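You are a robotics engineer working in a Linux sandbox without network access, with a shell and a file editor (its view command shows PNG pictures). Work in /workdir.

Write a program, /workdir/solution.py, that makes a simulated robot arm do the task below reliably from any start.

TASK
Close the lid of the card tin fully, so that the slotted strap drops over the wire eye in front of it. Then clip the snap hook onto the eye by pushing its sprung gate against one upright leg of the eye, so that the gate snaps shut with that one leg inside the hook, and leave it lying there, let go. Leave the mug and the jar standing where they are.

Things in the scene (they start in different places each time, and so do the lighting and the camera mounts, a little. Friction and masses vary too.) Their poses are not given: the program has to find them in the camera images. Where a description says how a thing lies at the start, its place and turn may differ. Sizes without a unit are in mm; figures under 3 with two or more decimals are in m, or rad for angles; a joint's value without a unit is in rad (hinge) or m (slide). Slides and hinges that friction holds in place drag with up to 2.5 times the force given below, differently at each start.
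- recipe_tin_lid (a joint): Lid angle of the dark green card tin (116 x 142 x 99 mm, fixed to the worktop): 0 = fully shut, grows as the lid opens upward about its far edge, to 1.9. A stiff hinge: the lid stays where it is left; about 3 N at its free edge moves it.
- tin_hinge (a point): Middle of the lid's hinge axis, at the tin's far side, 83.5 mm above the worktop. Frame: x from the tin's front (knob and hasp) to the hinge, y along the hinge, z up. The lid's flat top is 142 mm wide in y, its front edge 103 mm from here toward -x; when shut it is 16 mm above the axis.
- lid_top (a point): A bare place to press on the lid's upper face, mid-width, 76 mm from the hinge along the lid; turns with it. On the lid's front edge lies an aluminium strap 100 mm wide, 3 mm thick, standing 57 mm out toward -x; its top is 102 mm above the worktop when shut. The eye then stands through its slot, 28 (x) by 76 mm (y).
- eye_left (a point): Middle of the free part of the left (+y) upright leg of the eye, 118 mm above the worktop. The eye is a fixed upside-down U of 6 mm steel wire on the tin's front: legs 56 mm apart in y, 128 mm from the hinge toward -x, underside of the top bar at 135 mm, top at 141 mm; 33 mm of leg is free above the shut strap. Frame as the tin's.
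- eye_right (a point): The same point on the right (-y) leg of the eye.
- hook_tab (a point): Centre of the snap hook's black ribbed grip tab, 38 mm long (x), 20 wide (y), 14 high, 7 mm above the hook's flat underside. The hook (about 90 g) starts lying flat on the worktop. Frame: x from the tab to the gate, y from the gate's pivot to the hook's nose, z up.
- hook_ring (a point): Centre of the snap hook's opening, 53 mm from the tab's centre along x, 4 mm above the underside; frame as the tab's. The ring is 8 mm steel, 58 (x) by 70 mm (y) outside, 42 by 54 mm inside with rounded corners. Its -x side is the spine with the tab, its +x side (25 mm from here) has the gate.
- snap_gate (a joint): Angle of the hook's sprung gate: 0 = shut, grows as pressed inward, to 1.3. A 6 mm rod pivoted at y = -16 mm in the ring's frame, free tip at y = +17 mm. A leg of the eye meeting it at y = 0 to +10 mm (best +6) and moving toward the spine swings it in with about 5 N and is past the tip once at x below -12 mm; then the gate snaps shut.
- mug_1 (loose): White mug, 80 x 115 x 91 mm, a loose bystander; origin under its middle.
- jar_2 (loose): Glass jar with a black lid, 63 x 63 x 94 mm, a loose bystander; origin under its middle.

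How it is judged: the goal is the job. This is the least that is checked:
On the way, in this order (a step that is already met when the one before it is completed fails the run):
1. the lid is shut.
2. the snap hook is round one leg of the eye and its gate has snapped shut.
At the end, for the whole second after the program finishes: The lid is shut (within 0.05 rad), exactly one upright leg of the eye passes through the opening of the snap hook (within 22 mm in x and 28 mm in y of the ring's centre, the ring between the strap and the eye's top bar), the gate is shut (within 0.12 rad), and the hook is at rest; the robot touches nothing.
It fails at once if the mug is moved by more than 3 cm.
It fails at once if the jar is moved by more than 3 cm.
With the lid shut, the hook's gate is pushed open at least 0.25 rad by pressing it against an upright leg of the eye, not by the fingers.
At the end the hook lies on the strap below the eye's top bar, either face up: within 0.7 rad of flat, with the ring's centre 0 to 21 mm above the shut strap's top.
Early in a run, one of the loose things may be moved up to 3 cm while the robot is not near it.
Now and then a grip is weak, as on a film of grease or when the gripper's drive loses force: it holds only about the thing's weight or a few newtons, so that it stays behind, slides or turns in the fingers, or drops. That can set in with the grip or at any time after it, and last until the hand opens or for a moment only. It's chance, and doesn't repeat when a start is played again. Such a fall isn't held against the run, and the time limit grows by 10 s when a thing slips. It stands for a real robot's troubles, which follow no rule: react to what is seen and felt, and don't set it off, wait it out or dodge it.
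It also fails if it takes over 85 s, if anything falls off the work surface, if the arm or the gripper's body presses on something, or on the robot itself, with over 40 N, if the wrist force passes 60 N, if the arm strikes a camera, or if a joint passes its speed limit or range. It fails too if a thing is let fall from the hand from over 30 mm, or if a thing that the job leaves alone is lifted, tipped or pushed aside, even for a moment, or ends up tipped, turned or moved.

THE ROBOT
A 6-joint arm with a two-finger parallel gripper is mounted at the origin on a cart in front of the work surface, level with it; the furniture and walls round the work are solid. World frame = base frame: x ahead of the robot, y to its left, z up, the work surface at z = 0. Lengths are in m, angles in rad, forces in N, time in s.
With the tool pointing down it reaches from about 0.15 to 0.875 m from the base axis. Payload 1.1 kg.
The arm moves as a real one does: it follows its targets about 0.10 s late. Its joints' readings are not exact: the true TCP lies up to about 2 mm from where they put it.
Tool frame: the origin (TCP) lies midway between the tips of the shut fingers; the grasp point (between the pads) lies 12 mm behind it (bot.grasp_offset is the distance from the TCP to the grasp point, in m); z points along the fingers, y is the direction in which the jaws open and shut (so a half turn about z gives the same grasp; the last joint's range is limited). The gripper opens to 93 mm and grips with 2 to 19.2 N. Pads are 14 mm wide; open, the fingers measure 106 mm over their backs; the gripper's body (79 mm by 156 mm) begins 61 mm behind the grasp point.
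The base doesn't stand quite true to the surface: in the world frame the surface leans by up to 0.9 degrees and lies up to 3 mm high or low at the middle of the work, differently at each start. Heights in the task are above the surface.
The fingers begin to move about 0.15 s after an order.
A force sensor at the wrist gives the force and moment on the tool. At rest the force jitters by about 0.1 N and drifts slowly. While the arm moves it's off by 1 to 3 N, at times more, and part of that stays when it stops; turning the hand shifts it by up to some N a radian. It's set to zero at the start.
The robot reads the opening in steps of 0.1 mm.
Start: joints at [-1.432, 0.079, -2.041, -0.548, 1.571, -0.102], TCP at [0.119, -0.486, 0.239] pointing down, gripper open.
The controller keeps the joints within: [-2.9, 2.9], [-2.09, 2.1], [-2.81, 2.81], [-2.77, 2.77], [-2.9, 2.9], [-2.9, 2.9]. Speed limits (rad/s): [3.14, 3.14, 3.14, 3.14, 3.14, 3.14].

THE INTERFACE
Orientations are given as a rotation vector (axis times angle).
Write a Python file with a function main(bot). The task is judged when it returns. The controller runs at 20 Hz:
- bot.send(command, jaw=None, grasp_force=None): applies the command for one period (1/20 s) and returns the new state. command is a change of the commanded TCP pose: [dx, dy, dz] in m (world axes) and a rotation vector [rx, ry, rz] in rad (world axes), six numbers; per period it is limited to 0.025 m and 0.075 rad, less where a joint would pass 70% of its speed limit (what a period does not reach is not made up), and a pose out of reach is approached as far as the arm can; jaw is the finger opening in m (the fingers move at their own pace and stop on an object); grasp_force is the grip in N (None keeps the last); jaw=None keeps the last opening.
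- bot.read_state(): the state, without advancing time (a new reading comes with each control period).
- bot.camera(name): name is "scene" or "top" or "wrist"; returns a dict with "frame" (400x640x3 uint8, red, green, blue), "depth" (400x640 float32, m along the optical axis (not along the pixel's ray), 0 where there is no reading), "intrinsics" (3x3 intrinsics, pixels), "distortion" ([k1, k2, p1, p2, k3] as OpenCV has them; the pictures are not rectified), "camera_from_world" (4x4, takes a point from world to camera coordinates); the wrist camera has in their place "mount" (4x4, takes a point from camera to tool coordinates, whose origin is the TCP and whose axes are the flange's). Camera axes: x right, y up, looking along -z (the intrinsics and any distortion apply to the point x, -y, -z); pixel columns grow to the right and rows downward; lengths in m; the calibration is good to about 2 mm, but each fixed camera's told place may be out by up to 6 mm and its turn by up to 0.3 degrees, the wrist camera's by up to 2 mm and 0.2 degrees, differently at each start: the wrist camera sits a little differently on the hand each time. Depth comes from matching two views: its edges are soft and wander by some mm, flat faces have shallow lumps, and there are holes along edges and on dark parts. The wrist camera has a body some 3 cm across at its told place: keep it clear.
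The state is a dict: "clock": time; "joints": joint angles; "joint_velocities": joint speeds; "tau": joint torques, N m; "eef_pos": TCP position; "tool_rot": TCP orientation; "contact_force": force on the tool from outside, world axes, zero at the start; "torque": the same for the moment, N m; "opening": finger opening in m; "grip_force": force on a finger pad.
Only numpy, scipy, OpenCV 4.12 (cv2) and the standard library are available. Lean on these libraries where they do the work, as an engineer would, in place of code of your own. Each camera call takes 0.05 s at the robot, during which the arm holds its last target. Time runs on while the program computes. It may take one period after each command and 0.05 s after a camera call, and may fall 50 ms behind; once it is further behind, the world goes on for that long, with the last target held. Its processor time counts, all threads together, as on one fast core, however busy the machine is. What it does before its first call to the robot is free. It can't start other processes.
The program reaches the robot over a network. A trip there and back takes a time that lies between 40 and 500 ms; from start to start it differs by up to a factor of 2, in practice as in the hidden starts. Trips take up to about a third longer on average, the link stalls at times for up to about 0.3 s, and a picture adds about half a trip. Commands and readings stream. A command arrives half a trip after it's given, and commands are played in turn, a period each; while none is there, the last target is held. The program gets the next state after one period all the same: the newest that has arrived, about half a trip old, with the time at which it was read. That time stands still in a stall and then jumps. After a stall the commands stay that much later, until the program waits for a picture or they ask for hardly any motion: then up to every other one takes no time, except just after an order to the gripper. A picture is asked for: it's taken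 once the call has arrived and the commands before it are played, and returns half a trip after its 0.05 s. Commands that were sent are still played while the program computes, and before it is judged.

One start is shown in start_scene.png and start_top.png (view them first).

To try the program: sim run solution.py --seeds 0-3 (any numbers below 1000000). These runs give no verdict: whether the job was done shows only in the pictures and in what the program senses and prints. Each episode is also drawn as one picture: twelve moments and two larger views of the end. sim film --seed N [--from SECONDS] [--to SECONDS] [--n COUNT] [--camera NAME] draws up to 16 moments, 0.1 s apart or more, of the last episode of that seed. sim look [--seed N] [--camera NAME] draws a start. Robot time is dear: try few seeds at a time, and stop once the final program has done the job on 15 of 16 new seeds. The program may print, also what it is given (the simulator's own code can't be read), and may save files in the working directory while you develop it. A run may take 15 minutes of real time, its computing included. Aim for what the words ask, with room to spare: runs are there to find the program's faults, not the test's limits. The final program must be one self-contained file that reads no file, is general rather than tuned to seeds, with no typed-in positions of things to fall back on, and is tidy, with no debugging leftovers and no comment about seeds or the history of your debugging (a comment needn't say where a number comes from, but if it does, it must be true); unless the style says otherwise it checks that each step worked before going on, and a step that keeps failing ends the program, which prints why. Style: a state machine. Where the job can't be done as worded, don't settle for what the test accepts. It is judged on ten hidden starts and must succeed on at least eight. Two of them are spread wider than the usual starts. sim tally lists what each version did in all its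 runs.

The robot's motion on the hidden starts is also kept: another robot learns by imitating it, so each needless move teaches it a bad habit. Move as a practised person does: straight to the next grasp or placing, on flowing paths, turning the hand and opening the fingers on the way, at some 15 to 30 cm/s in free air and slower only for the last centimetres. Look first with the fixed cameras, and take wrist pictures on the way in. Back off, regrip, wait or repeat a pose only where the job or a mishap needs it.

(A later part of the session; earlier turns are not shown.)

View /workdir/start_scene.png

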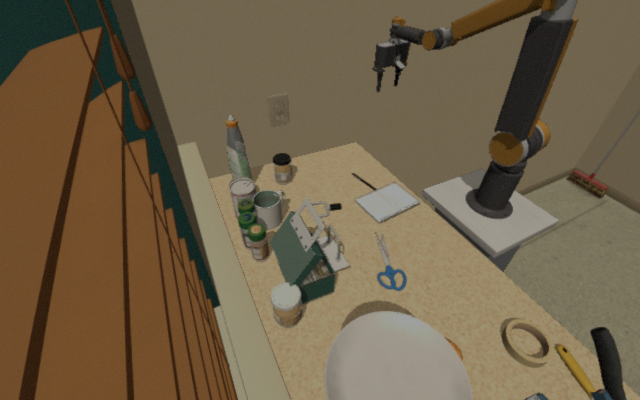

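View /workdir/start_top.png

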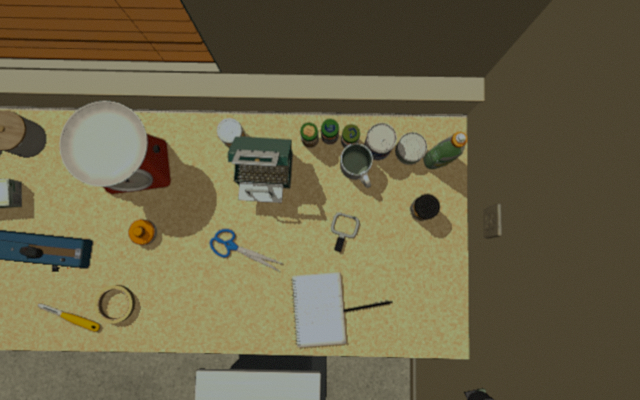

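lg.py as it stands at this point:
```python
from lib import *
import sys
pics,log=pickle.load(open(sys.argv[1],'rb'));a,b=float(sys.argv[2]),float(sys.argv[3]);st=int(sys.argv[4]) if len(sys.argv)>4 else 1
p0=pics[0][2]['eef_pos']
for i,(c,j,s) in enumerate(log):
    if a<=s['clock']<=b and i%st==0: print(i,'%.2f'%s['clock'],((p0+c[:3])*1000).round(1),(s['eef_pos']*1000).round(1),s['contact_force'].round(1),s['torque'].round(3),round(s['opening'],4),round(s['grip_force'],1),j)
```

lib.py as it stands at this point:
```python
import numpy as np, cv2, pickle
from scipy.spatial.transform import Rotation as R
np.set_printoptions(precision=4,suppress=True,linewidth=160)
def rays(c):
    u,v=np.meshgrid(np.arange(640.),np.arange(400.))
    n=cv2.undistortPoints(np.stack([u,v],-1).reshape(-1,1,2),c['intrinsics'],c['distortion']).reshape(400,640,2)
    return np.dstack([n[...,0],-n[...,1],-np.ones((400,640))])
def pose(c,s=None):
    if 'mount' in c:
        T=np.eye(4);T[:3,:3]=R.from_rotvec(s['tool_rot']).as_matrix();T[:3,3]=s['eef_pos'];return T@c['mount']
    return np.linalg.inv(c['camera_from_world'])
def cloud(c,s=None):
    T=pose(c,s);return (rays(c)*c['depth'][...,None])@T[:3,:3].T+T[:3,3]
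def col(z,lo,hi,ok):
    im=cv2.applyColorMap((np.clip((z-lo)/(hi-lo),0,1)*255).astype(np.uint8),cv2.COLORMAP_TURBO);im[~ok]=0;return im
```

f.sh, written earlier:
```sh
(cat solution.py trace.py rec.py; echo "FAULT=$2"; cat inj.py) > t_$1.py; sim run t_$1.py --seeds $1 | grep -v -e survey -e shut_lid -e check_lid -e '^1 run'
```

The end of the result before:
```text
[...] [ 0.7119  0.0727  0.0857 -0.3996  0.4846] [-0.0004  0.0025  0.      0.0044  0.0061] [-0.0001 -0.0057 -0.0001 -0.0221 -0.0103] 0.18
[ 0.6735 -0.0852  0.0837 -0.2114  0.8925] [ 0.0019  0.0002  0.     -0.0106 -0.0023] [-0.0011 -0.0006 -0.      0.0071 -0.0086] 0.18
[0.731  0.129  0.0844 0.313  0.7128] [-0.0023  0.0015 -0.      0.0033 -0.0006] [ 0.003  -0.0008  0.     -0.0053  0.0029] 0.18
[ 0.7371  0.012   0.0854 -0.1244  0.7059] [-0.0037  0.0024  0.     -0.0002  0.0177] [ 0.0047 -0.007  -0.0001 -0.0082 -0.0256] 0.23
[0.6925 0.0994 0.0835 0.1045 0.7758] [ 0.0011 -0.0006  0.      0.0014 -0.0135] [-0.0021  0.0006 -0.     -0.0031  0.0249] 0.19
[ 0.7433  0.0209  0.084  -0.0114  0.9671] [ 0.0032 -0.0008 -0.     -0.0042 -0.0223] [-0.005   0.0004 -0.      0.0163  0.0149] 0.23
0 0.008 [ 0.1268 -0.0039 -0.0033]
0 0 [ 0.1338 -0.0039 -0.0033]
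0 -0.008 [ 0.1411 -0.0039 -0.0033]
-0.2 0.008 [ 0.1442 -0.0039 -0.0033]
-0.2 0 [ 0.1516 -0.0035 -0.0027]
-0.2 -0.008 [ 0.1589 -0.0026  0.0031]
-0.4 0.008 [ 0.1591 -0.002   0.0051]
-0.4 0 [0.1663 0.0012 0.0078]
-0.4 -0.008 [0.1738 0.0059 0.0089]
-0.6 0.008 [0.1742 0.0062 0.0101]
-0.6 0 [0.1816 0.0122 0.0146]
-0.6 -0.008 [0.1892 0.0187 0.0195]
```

```bash
cd /workdir; sh f.sh 10 "('push_on',5,0.024,5)" > o10 & sh f.sh 11 "('push_on',16,0.024,5)" >o11 & wait; cat o10 o11; sh f.sh 12 "('carry',24,0.022,3)"; sh f.sh 13 "('push_on',27,0.024,5)"
```

```text
seed 10: ran (41.55 s, 2.34 s of it while the program computed)
  peaks (forces smoothed over 0.04 s; joint_speed as a share of its limit): {'wrist_N': 25.8, 'joint_speed': 0.45}
  printed:
      [11.5] grasp_hook F [0.7 0.5 0.2] inhand [ 0.0449  0.     -0.0002  0.      0.0143] face 1 open 0.0198 leg [-0.0656  0.2117]
    12.2 s: the hook stayed behind; next: grasp_hook
      [12.2] carry F [ 0.7 -1.6 -0.5] 
      [15.2] grasp_hook F [ 0.3 -0.3 -0.3] inhand [ 0.045   0.     -0.      0.      0.0124] face 1 open 0.0198 leg [-0.0615  0.2114]
      [17.2] carry F [-1.   0.6 -0.5] 
      FAULT ('push_on', 5, 0.024, 5)
      [19.3] push_on F [ 0.2 -0.7  0.3] inhand [ 0.0443  0.0009 -0.0009 -0.0278  0.028 ] face 1 open 0.0005 leg [-0.003   0.0061]
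    19.8 s: the hook has left the fingers; next: verify
      [19.8] check_clip F [-0.1 -0.7 -0.1] inhand [ 0.0443  0.0009 -0.0009 -0.0278  0.028 ] face 1 open 0.0005 leg [-0.016   0.0062]
    21.5 s: the hook does not lie clipped on the strap; next: grasp_hook
      [21.5] verify F [ 0.1 -0.7 -0.4] leg [-0.0633  0.0862] hook [-0.2316 -0.0556 -0.076  -1.9317  0.0093]
    27.5 s: the fingers missed the tab; next: grasp_hook
      [27.5] grasp_hook F [-0.4  0.8  6. ] inhand [ 0.0443  0.0009 -0.0009 -0.0278  0.028 ] face 1 open 0.0386 leg [-0.0964  0.0826]
    32.3 s: the fingers missed the tab; next: grasp_hook
      [32.3] grasp_hook F [ 1.2 -0.7 13.3] inhand [ 0.0443  0.0009 -0.0009 -0.0278  0.028 ] face 1 open 0.0324 leg [-0.0863  0.0852]
    36.5 s: the fingers missed the tab; next: grasp_hook
      [36.5] grasp_hook F [ 3.9 -1.6 18.7] inhand [ 0.0443  0.0009 -0.0009 -0.0278  0.028 ] face 1 open 0.0403 leg [-0.0837  0.0862]
      [39.9] grasp_hook F [-4.4  1.9 21.8] inhand [ 0.0495  0.      0.0119  0.     -0.4214] face 1 open 0.0186 leg [-0.0538  0.0892]
    40.0 s: the hook stayed behind; next: grasp_hook
      [40.0] carry F [-4.6  1.1 22. ] 
    Giving up: 'grasp_hook' keeps failing (the hook stayed behind).
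    data/run_155701.pkl
seed 10 drawn, picture: /workdir/pics/film_31_10.png
seed 11: stopped at 7.28 s: the force at the wrist passed 60 N (7.28 s, 0.21 s of it while the program computed)
  peaks (forces smoothed over 0.04 s; joint_speed as a share of its limit): {'wrist_N': 62.0, 'joint_speed': 0.19}
  printed:
    data/run_154576.pkl
seed 11 drawn, picture: /workdir/pics/film_32_11.png
seed 12: ran (25.5 s, 0.81 s of it while the program computed)
  peaks (forces smoothed over 0.04 s; joint_speed as a share of its limit): {'wrist_N': 19.96, 'joint_speed': 0.22}
  printed:
      [12.4] grasp_hook F [-0.  -0.4  0.1] inhand [ 0.045  0.     0.001  0.    -0.005] face 1 open 0.0208 leg [0.0343 0.4078]
      FAULT ('carry', 24, 0.022, 3)
      [14.2] carry F [ 1.  -0.4 -0.1] 
    14.2 s: the hook has left the fingers; next: search
      [14.2] push_on F [ 1.  -0.4 -0.1] inhand [ 0.045  0.     0.001  0.    -0.005] face 1 open 0.0025 leg [0.093  0.1569]
      [15.0] search F [ 0.2 -0.3 -0.1] 
      [18.4] grasp_hook F [ 0.  -0.1  0.2] inhand [ 0.045   0.      0.0008  0.     -0.0012] face 1 open 0.0208 leg [0.0987 0.196 ]
      [19.9] carry F [ 0.1  0.  -1.1] 
      [22.0] push_on F [-0.  -0.3 -0.2] inhand [ 0.0445 -0.0001 -0.0036  0.0102  0.0689] face 1 open 0.0197 leg [-0.005   0.0062]
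      [22.5] check_clip F [ 0.1 -0.2 -0.9] inhand [ 0.0446  0.0003 -0.0036 -0.0336  0.0698] face 1 open 0.0197 leg [-0.0164  0.0048]
      [23.1] release F [-0.1 -0.3  0.1] 
      [24.1] verify F [ 0.3 -0.1 -0.2] leg [-0.0163  0.0055] hook [-0.1118 -0.0338  0.0241 -0.022  -0.0031]
    Done: the lid is shut and the hook lies clipped round one leg of the eye.
    data/run_170679.pkl
seed 12 drawn, picture: /workdir/pics/film_33_12.png
seed 13: ran (20.97 s, 0.58 s of it while the program computed)
  peaks (forces smoothed over 0.04 s; joint_speed as a share of its limit): {'wrist_N': 18.8, 'joint_speed': 0.22}
  printed:
      [12.6] grasp_hook F [ 1.3 -1.1 -0.1] inhand [ 0.045   0.     -0.0004  0.      0.021 ] face 1 open 0.0197 leg [0.129  0.4043]
      [14.9] carry F [ 0.2 -1.9 -1.6] 
      FAULT ('push_on', 27, 0.024, 5)
      [17.1] push_on F [ 0.1 -0.8 -0.4] inhand [ 0.0439 -0.0012 -0.0055 -0.0035  0.1119] face 1 open 0.0231 leg [-0.0034  0.0061]
      [17.6] check_clip F [ 0.3 -0.3  2.2] inhand [ 0.0352 -0.0102 -0.0086 -0.2274  0.124 ] face 1 open 0.0199 leg [-0.0112  0.0126]
      [18.4] release F [ 0.4 -0.3 -0.1] 
      [19.5] verify F [ 0.5 -0.6 -0.1] leg [-0.0109  0.0129] hook [-0.12   -0.0429  0.0234 -0.2147  0.0181]
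    Done: the lid is shut and the hook lies clipped round one leg of the eye.
    data/run_131004.pkl
seed 13 drawn, picture: /workdir/pics/film_34_13.png
```

```bash
cd /workdir; python3 lg.py data/run_154576.pkl 3.8 8; python3 lg.py data/run_155701.pkl 25.5 27.8 2; cat > wp.py <<'E'
from lib import *
import sys
pics,log=pickle.load(open(sys.argv[1],'rb'))
o=[cv2.putText(c['frame'][...,::-1].copy(),'%d %.1f'%(i,s['clock']),(5,25),0,.8,(0,255,255),2) for i,(n,c,s,k) in enumerate(pics)][int(sys.argv[2]):][:9]
while len(o)%3:o.append(o[0]*0)
cv2.imwrite('m.png',np.vstack([np.hstack(o[i:i+3]) for i in range(0,len(o),3)]))
E
python3 wp.py data/run_155701.pkl 5
```

View /workdir/m.png

View /workdir/pics/film_32_11.png

View /workdir/pics/film_31_10.png

```text
58 3.94 [ 650.7 -109.   194.7] [ 637.8 -117.1  245.5] [1.4 0.8 0.6] [ 0.025 -0.046 -0.003] 0.0005 0.0 None
59 3.97 [ 650.7 -109.   187.3] [ 640.2 -115.2  243.2] [1.9 1.3 0.3] [ 0.055 -0.076 -0.003] 0.0005 0.0 None
60 4.02 [ 650.6 -108.9  179.9] [ 642.6 -112.9  239.1] [ 1.6  0.9 -0.4] [ 0.046 -0.051  0.002] 0.0005 0.0 None
61 4.07 [ 649.1 -108.6  173.5] [ 643.4 -112.3  237.2] [ 0.5 -0.  -0.5] [ 0.029 -0.028  0.001] 0.0005 0.0 None
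62 4.12 [ 646.8 -108.1  169. ] [ 644.7 -112.4  236.8] [-0.4 -0.6  0.6] [-0.005  0.008 -0.003] 0.0005 0.0 None
63 4.17 [ 643.8 -107.5  165.2] [ 647.4 -111.8  234. ] [-0.1 -0.1  0.5] [ 0.002  0.001 -0.003] 0.0005 0.0 None
64 4.22 [ 640.2 -106.7  161.9] [ 649.6 -111.   228.6] [0.7 0.6 0.9] [ 0.012 -0.033 -0.004] 0.0005 0.0 None
65 4.27 [ 636.4 -105.9  158.8] [ 650.7 -110.3  222.5] [ 0.6  0.7 -0.4] [ 0.014 -0.022  0.001] 0.0005 0.0 None
66 4.34 [ 633.  -105.2  155.4] [ 651.1 -109.6  210.3] [ 0.9  0.  -0.5] [ 0.01  -0.015  0.003] 0.0005 0.0 None
67 4.39 [ 630.2 -104.6  151.4] [ 651.2 -109.5  202.6] [ 1.4  0.8 -0.1] [ 0.013 -0.008 -0.   ] 0.0005 0.0 None
68 4.43 [ 628.1 -104.1  147. ] [ 651.2 -109.5  196.5] [ 1.   0.8 -0.1] [ 0.012 -0.009  0.001] 0.0005 0.0 None
69 4.48 [ 625.7 -103.6  142.7] [ 651.2 -109.5  189.1] [1.1 0.6 0.7] [ 0.02  -0.022  0.005] 0.0005 0.0 None
70 4.53 [ 622.8 -103.   138.7] [ 650.8 -109.4  183. ] [0.6 0.5 0. ] [ 0.003 -0.023  0.006] 0.0005 0.0 None
71 4.58 [ 619.9 -102.4  134.8] [ 649.4 -109.1  176.3] [ 0.4  0.6 -0.7] [ 0.015 -0.025 -0.   ] 0.0005 0.0 None
72 4.63 [ 617.2 -101.8  130.7] [ 646.9 -108.4  169.9] [0.1 0.4 0.2] [ 0.005 -0.03   0.001] 0.0005 0.0 None
73 4.68 [ 614.9 -101.3  126.4] [ 644.  -107.7  165.7] [0.9 0.1 0.2] [ 0.016 -0.029 -0.004] 0.0005 0.0 None
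74 4.73 [ 612.8 -100.8  122. ] [ 640.9 -107.   161.9] [-0.   0.   4.4] [-0.033  0.007 -0.001] 0.0005 1.8 None
75 4.78 [ 611.1 -100.5  117.4] [ 638.6 -106.4  160. ] [0.2 0.2 4.8] [-0.107  0.029  0.008] 0.0005 1.6 None
76 4.83 [ 609.4 -100.1  112.8] [ 635.6 -105.7  157.5] [ 0.2 -0.4  4.8] [-0.114  0.073  0.005] 0.0005 1.6 None
77 4.88 [607.8 -99.8 108.5] [ 632.1 -104.8  153.3] [ 0.6 -0.2  5.1] [-0.036  0.098  0.012] 0.0005 1.7 None
78 4.93 [606.7 -99.5 105.8] [ 629.3 -104.1  149.5] [ 2.3 -0.5  1.9] [-0.076 -0.261  0.005] 0.0005 0.8 None
79 4.97 [606.2 -99.5 104.6] [ 627.  -103.5  145.9] [ 2.3 -1.8  2.1] [-0.073 -0.289  0.008] 0.0005 0.8 None
80 5.04 [606.  -99.4 104.1] [ 623.1 -102.6  140.1] [-0.9 -0.6  5. ] [-0.005  0.229 -0.006] 0.0005 1.6 None
81 5.09 [605.7 -99.4 103.6] [ 620.1 -102.   135.9] [-2.   0.4  4.8] [ 0.056  0.265 -0.008] 0.0005 1.6 None
82 5.13 [605.5 -99.3 103.1] [ 617.8 -101.5  132.3] [-1.6  1.1  5.1] [ 0.082  0.298 -0.011] 0.0005 1.6 None
83 5.18 [605.3 -99.3 102.6] [ 615.3 -101.1  127.7] [-1.5  1.2  4.7] [ 0.102  0.35  -0.   ] 0.0005 1.6 None
84 5.20 [605.  -99.2 102.2] [ 614.6 -100.9  126.2] [-1.1  1.1  4.2] [ 0.111  0.354 -0.   ] 0.0005 1.6 None
85 5.25 [604.8 -99.2 101.7] [ 612.4 -100.5  121.4] [-1.5  0.5  4.5] [0.134 0.393 0.002] 0.0005 1.6 None
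86 5.32 [604.5 -99.2 101.2] [ 609.8 -100.   114.8] [-2.3  1.3  3.7] [0.146 0.447 0.001] 0.0005 1.6 None
87 5.37 [604.3 -99.1 100.7] [608.  -99.7 110.1] [-1.5  1.3  3.2] [ 0.157  0.367 -0.015] 0.0005 1.4 None
88 5.44 [604.  -99.1 100.2] [606.4 -99.4 105.4] [0.2 1.1 2.1] [ 0.121  0.033 -0.007] 0.0005 1.0 None
89 5.46 [603.8 -99.   99.8] [606.2 -99.3 104.9] [0.5 0.7 1.6] [0.129 0.005 0.002] 0.0005 1.0 None
90 5.47 [603.5 -99.   99.3] [606.1 -99.3 104.4] [0.5 0.7 1.7] [ 0.138 -0.003 -0.004] 0.0005 1.0 None
91 5.53 [603.3 -98.9  98.8] [605.9 -99.3 103.7] [0.6 1.  2. ] [ 0.171  0.023 -0.009] 0.0005 0.9 None
92 5.58 [603.  -98.9  98.3] [605.8 -99.3 103.5] [0.5 0.9 2.2] [ 0.183  0.022 -0.003] 0.0005 0.9 None
93 5.62 [602.7 -98.9  97.9] [605.7 -99.3 103.3] [0.6 1.  2.1] [ 0.181 -0.018 -0.012] 0.0005 0.9 None
94 5.74 [602.5 -98.8  97.4] [605.5 -99.2 102.6] [1.6 0.5 1.8] [ 0.182 -0.201 -0.006] 0.0005 0.8 None
95 5.79 [602.2 -98.8  96.9] [605.3 -99.2 102.2] [2.  0.6 1.7] [ 0.152 -0.266  0.003] 0.0005 0.8 None
96 5.83 [602.  -98.7  96.4] [605.1 -99.3 101.8] [2.2 0.4 1.6] [ 0.106 -0.269 -0.003] 0.0005 0.8 None
97 5.88 [601.7 -98.7  96. ] [604.8 -99.3 101.3] [2.5 0.  1.7] [ 0.09  -0.284 -0.009] 0.0005 0.8 None
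98 5.91 [601.5 -98.7  95.5] [604.6 -99.3 101. ] [2.5 0.5 1.7] [ 0.069 -0.284 -0.002] 0.0005 0.8 None
99 5.96 [601.2 -98.6  95. ] [604.3 -99.3 100.5] [2.4 0.2 1.7] [ 0.058 -0.288 -0.005] 0.0005 0.8 None
100 6.04 [600.9 -98.6  94.5] [603.7 -99.3  99.6] [2.1 0.  1.6] [ 0.03  -0.287  0.008] 0.0005 0.8 None
101 6.08 [600.7 -98.5  94.1] [603.5 -99.3  99.3] [2.  0.2 1.8] [ 0.026 -0.283  0.001] 0.0005 0.8 None
102 6.12 [600.4 -98.5  93.6] [603.2 -99.3  98.8] [ 2.2 -0.   1.9] [ 0.002 -0.286  0.004] 0.0005 0.8 None
103 6.18 [600.2 -98.4  93.1] [602.9 -99.3  98.2] [2.  0.1 1.8] [-0.013 -0.305  0.008] 0.0005 0.8 None
104 6.23 [599.9 -98.4  92.6] [602.6 -99.3  97.7] [ 2.2 -0.1  1.8] [-0.022 -0.307  0.002] 0.0005 0.8 None
105 6.28 [599.6 -98.4  92.2] [602.4 -99.2  97.2] [ 2.2 -0.1  1.9] [-0.028 -0.32  -0.002] 0.0005 0.8 None
106 6.33 [599.4 -98.3  91.7] [602.3 -99.2  97. ] [ 1.3 -0.   3.9] [ 0.003 -0.162  0.008] 0.0005 1.8 None
107 6.37 [599.1 -98.3  91.2] [602.3 -99.2  97. ] [0.6 0.3 5.4] [ 0.025 -0.053  0.001] 0.0005 2.5 None
108 6.42 [599.3 -98.3  92. ] [602.3 -99.2  96.9] [0.7 0.4 6.2] [ 0.028 -0.046  0.006] 0.0005 3.0 None
109 6.49 [599.7 -98.4  94.4] [602.3 -99.2  96.9] [-0.4  0.5  8.2] [0.065 0.116 0.012] 0.0005 4.1 None
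110 6.53 [600.3 -98.5  98.3] [602.4 -99.2  96.9] [-1.2  0.7 10. ] [0.095 0.291 0.009] 0.0005 4.9 None
111 6.58 [601.2 -98.7 103.8] [602.4 -99.2  96.9] [-1.8  0.9 11.3] [0.121 0.389 0.015] 0.0005 5.5 None
112 6.64 [602.4 -99.  110.6] [602.4 -99.2  96.8] [-2.5  1.2 13. ] [0.134 0.516 0.017] 0.0005 6.3 None
113 6.69 [603.6 -99.2 117.7] [602.4 -99.2  96.8] [-3.1  1.2 14.3] [0.162 0.647 0.012] 0.0005 7.0 0.046
114 6.72 [604.8 -99.5 124.8] [602.4 -99.2  96.8] [-3.4  1.4 15.1] [0.18  0.712 0.012] 0.0005 7.5 None
115 6.78 [605.7 -99.7 131.8] [602.4 -99.2  96.8] [-4.2  1.5 16.6] [0.202 0.829 0.001] 0.0005 8.2 None
116 6.84 [605.7 -99.7 139. ] [602.4 -99.2  96.7] [-4.9  1.7 17.9] [0.24  0.926 0.007] 0.0005 9.0 None
117 6.88 [604.5 -99.4 146. ] [602.4 -99.2  96.7] [-4.8  1.7 18.2] [0.236 0.92  0.001] 0.0005 9.0 None
118 6.92 [601.7 -98.8 152.5] [602.3 -99.2  96.8] [-1.5  0.8 16.1] [0.119 0.376 0.001] 0.0005 8.0 None
119 6.98 [596.7 -97.7 158.4] [601.7 -99.1  97. ] [ 5.2 -0.7  4. ] [-0.142 -0.747  0.018] 0.0005 1.9 None
120 7.03 [589.1 -96.  163.2] [599.8 -98.7  97.2] [ 9.  -1.3 -5.8] [-0.373 -1.764  0.017] 0.0005 5.2 None
121 7.09 [580.4 -94.1 166. ] [600.7 -98.9 101.7] [13.2 -2.  -8.2] [-0.382 -2.44   0.007] 0.0005 6.7 None
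122 7.13 [571.1 -92.1 167.6] [602.  -99.1 106.7] [ 16.5  -2.  -10.2] [-0.469 -3.019  0.008] 0.0005 8.3 None
422 25.58 [510.3 134.4  28.2] [509.5 134.5  59.6] [0.4 0.5 0. ] [-0.106  0.119 -0.008] 0.046 0.0 None
424 25.68 [510.3 134.4  21.8] [510.2 134.7  52.4] [-0.2  0.4  0.6] [-0.137  0.126 -0.01 ] 0.046 0.0 None
426 25.75 [510.3 134.4  17. ] [510.1 134.6  43.4] [-0.3 -0.2  0.6] [-0.147  0.098 -0.009] 0.046 0.0 None
428 25.88 [510.3 134.4  12.4] [508.4 134.8  27.7] [ 0.8  0.4 -0.3] [-0.157  0.152 -0.017] 0.046 0.0 None
430 25.98 [510.3 134.4  11.6] [508.9 134.9  20.9] [ 0.5  0.5 -0. ] [-0.146  0.137 -0.016] 0.046 0.0 0.0
432 26.06 [510.3 134.4  11.6] [510.  135.4  18.7] [-2.   0.8  9.1] [0.378 0.289 0.128] 0.046 4.1 None
434 26.18 [510.3 134.4  11.6] [513.  136.8  17.9] [-3.9  1.  20. ] [1.323 0.371 0.293] 0.046 9.4 None
436 26.27 [510.3 134.4  11.6] [512.2 134.9  15.1] [-0.5 -0.5 -0.3] [-0.213  0.166 -0.02 ] 0.046 0.0 None
438 26.27 [510.3 134.4  11.6] [512.2 134.9  15.1] [-0.5 -0.5 -0.3] [-0.213  0.166 -0.02 ] 0.046 0.0 None
440 26.46 [510.3 134.4  11.6] [511.5 134.7  13.5] [-0.4  0.6  4.3] [ 0.061 -0.03  -0.005] 0.0386 18.6 None
442 26.55 [510.3 134.4  11.6] [511.5 134.7  13.5] [-0.2  0.6  5.8] [ 0.135 -0.088 -0.014] 0.0386 18.6 None
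444 26.68 [510.3 134.4  11.6] [511.5 134.7  13.5] [-0.3  0.8  6.1] [ 0.164 -0.104  0.   ] 0.0386 18.6 None
446 26.78 [510.3 134.4  11.6] [511.5 134.7  13.4] [-0.4  0.7  5.9] [ 0.172 -0.115 -0.01 ] 0.0386 18.6 None
448 26.88 [510.3 134.4  11.6] [511.5 134.7  13.5] [-0.4  0.8  5.9] [ 0.156 -0.101 -0.006] 0.0386 18.6 None
450 26.98 [510.3 134.4  11.6] [511.5 134.7  13.5] [-0.3  0.9  5.9] [ 0.159 -0.108  0.002] 0.0386 18.6 None
452 27.08 [510.3 134.4  11.6] [511.5 134.7  13.4] [-0.4  0.8  5.9] [ 0.167 -0.102 -0.005] 0.0386 18.6 None
454 27.18 [510.3 134.4  11.6] [511.6 134.7  13.5] [-0.3  0.8  6. ] [ 0.169 -0.102 -0.008] 0.0386 18.6 None
456 27.27 [510.3 134.4  11.6] [511.6 134.7  13.5] [-0.4  0.8  5.9] [ 0.171 -0.107 -0.007] 0.0386 18.6 None
458 27.38 [510.3 134.4  11.6] [511.5 134.7  13.5] [-0.4  0.8  6. ] [ 0.164 -0.108 -0.005] 0.0386 18.6 None
460 27.48 [510.3 134.4  11.6] [511.6 134.7  13.5] [-0.3  0.7  6. ] [ 0.169 -0.098 -0.006] 0.0386 18.6 None
462 27.55 [510.2 134.4  12.1] [511.5 134.7  13.5] [-0.3  0.7  6. ] [ 0.161 -0.115 -0.   ] 0.0386 18.6 0.046
464 27.68 [510.1 134.2  16. ] [511.5 134.7  13.5] [-0.2  0.7  6.1] [ 0.176 -0.105 -0.005] 0.0386 18.6 None
466 27.78 [509.8 133.7  23.8] [511.5 134.7  13.5] [-0.3  0.8  6. ] [ 0.161 -0.114 -0.005] 0.0386 18.6 None
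```

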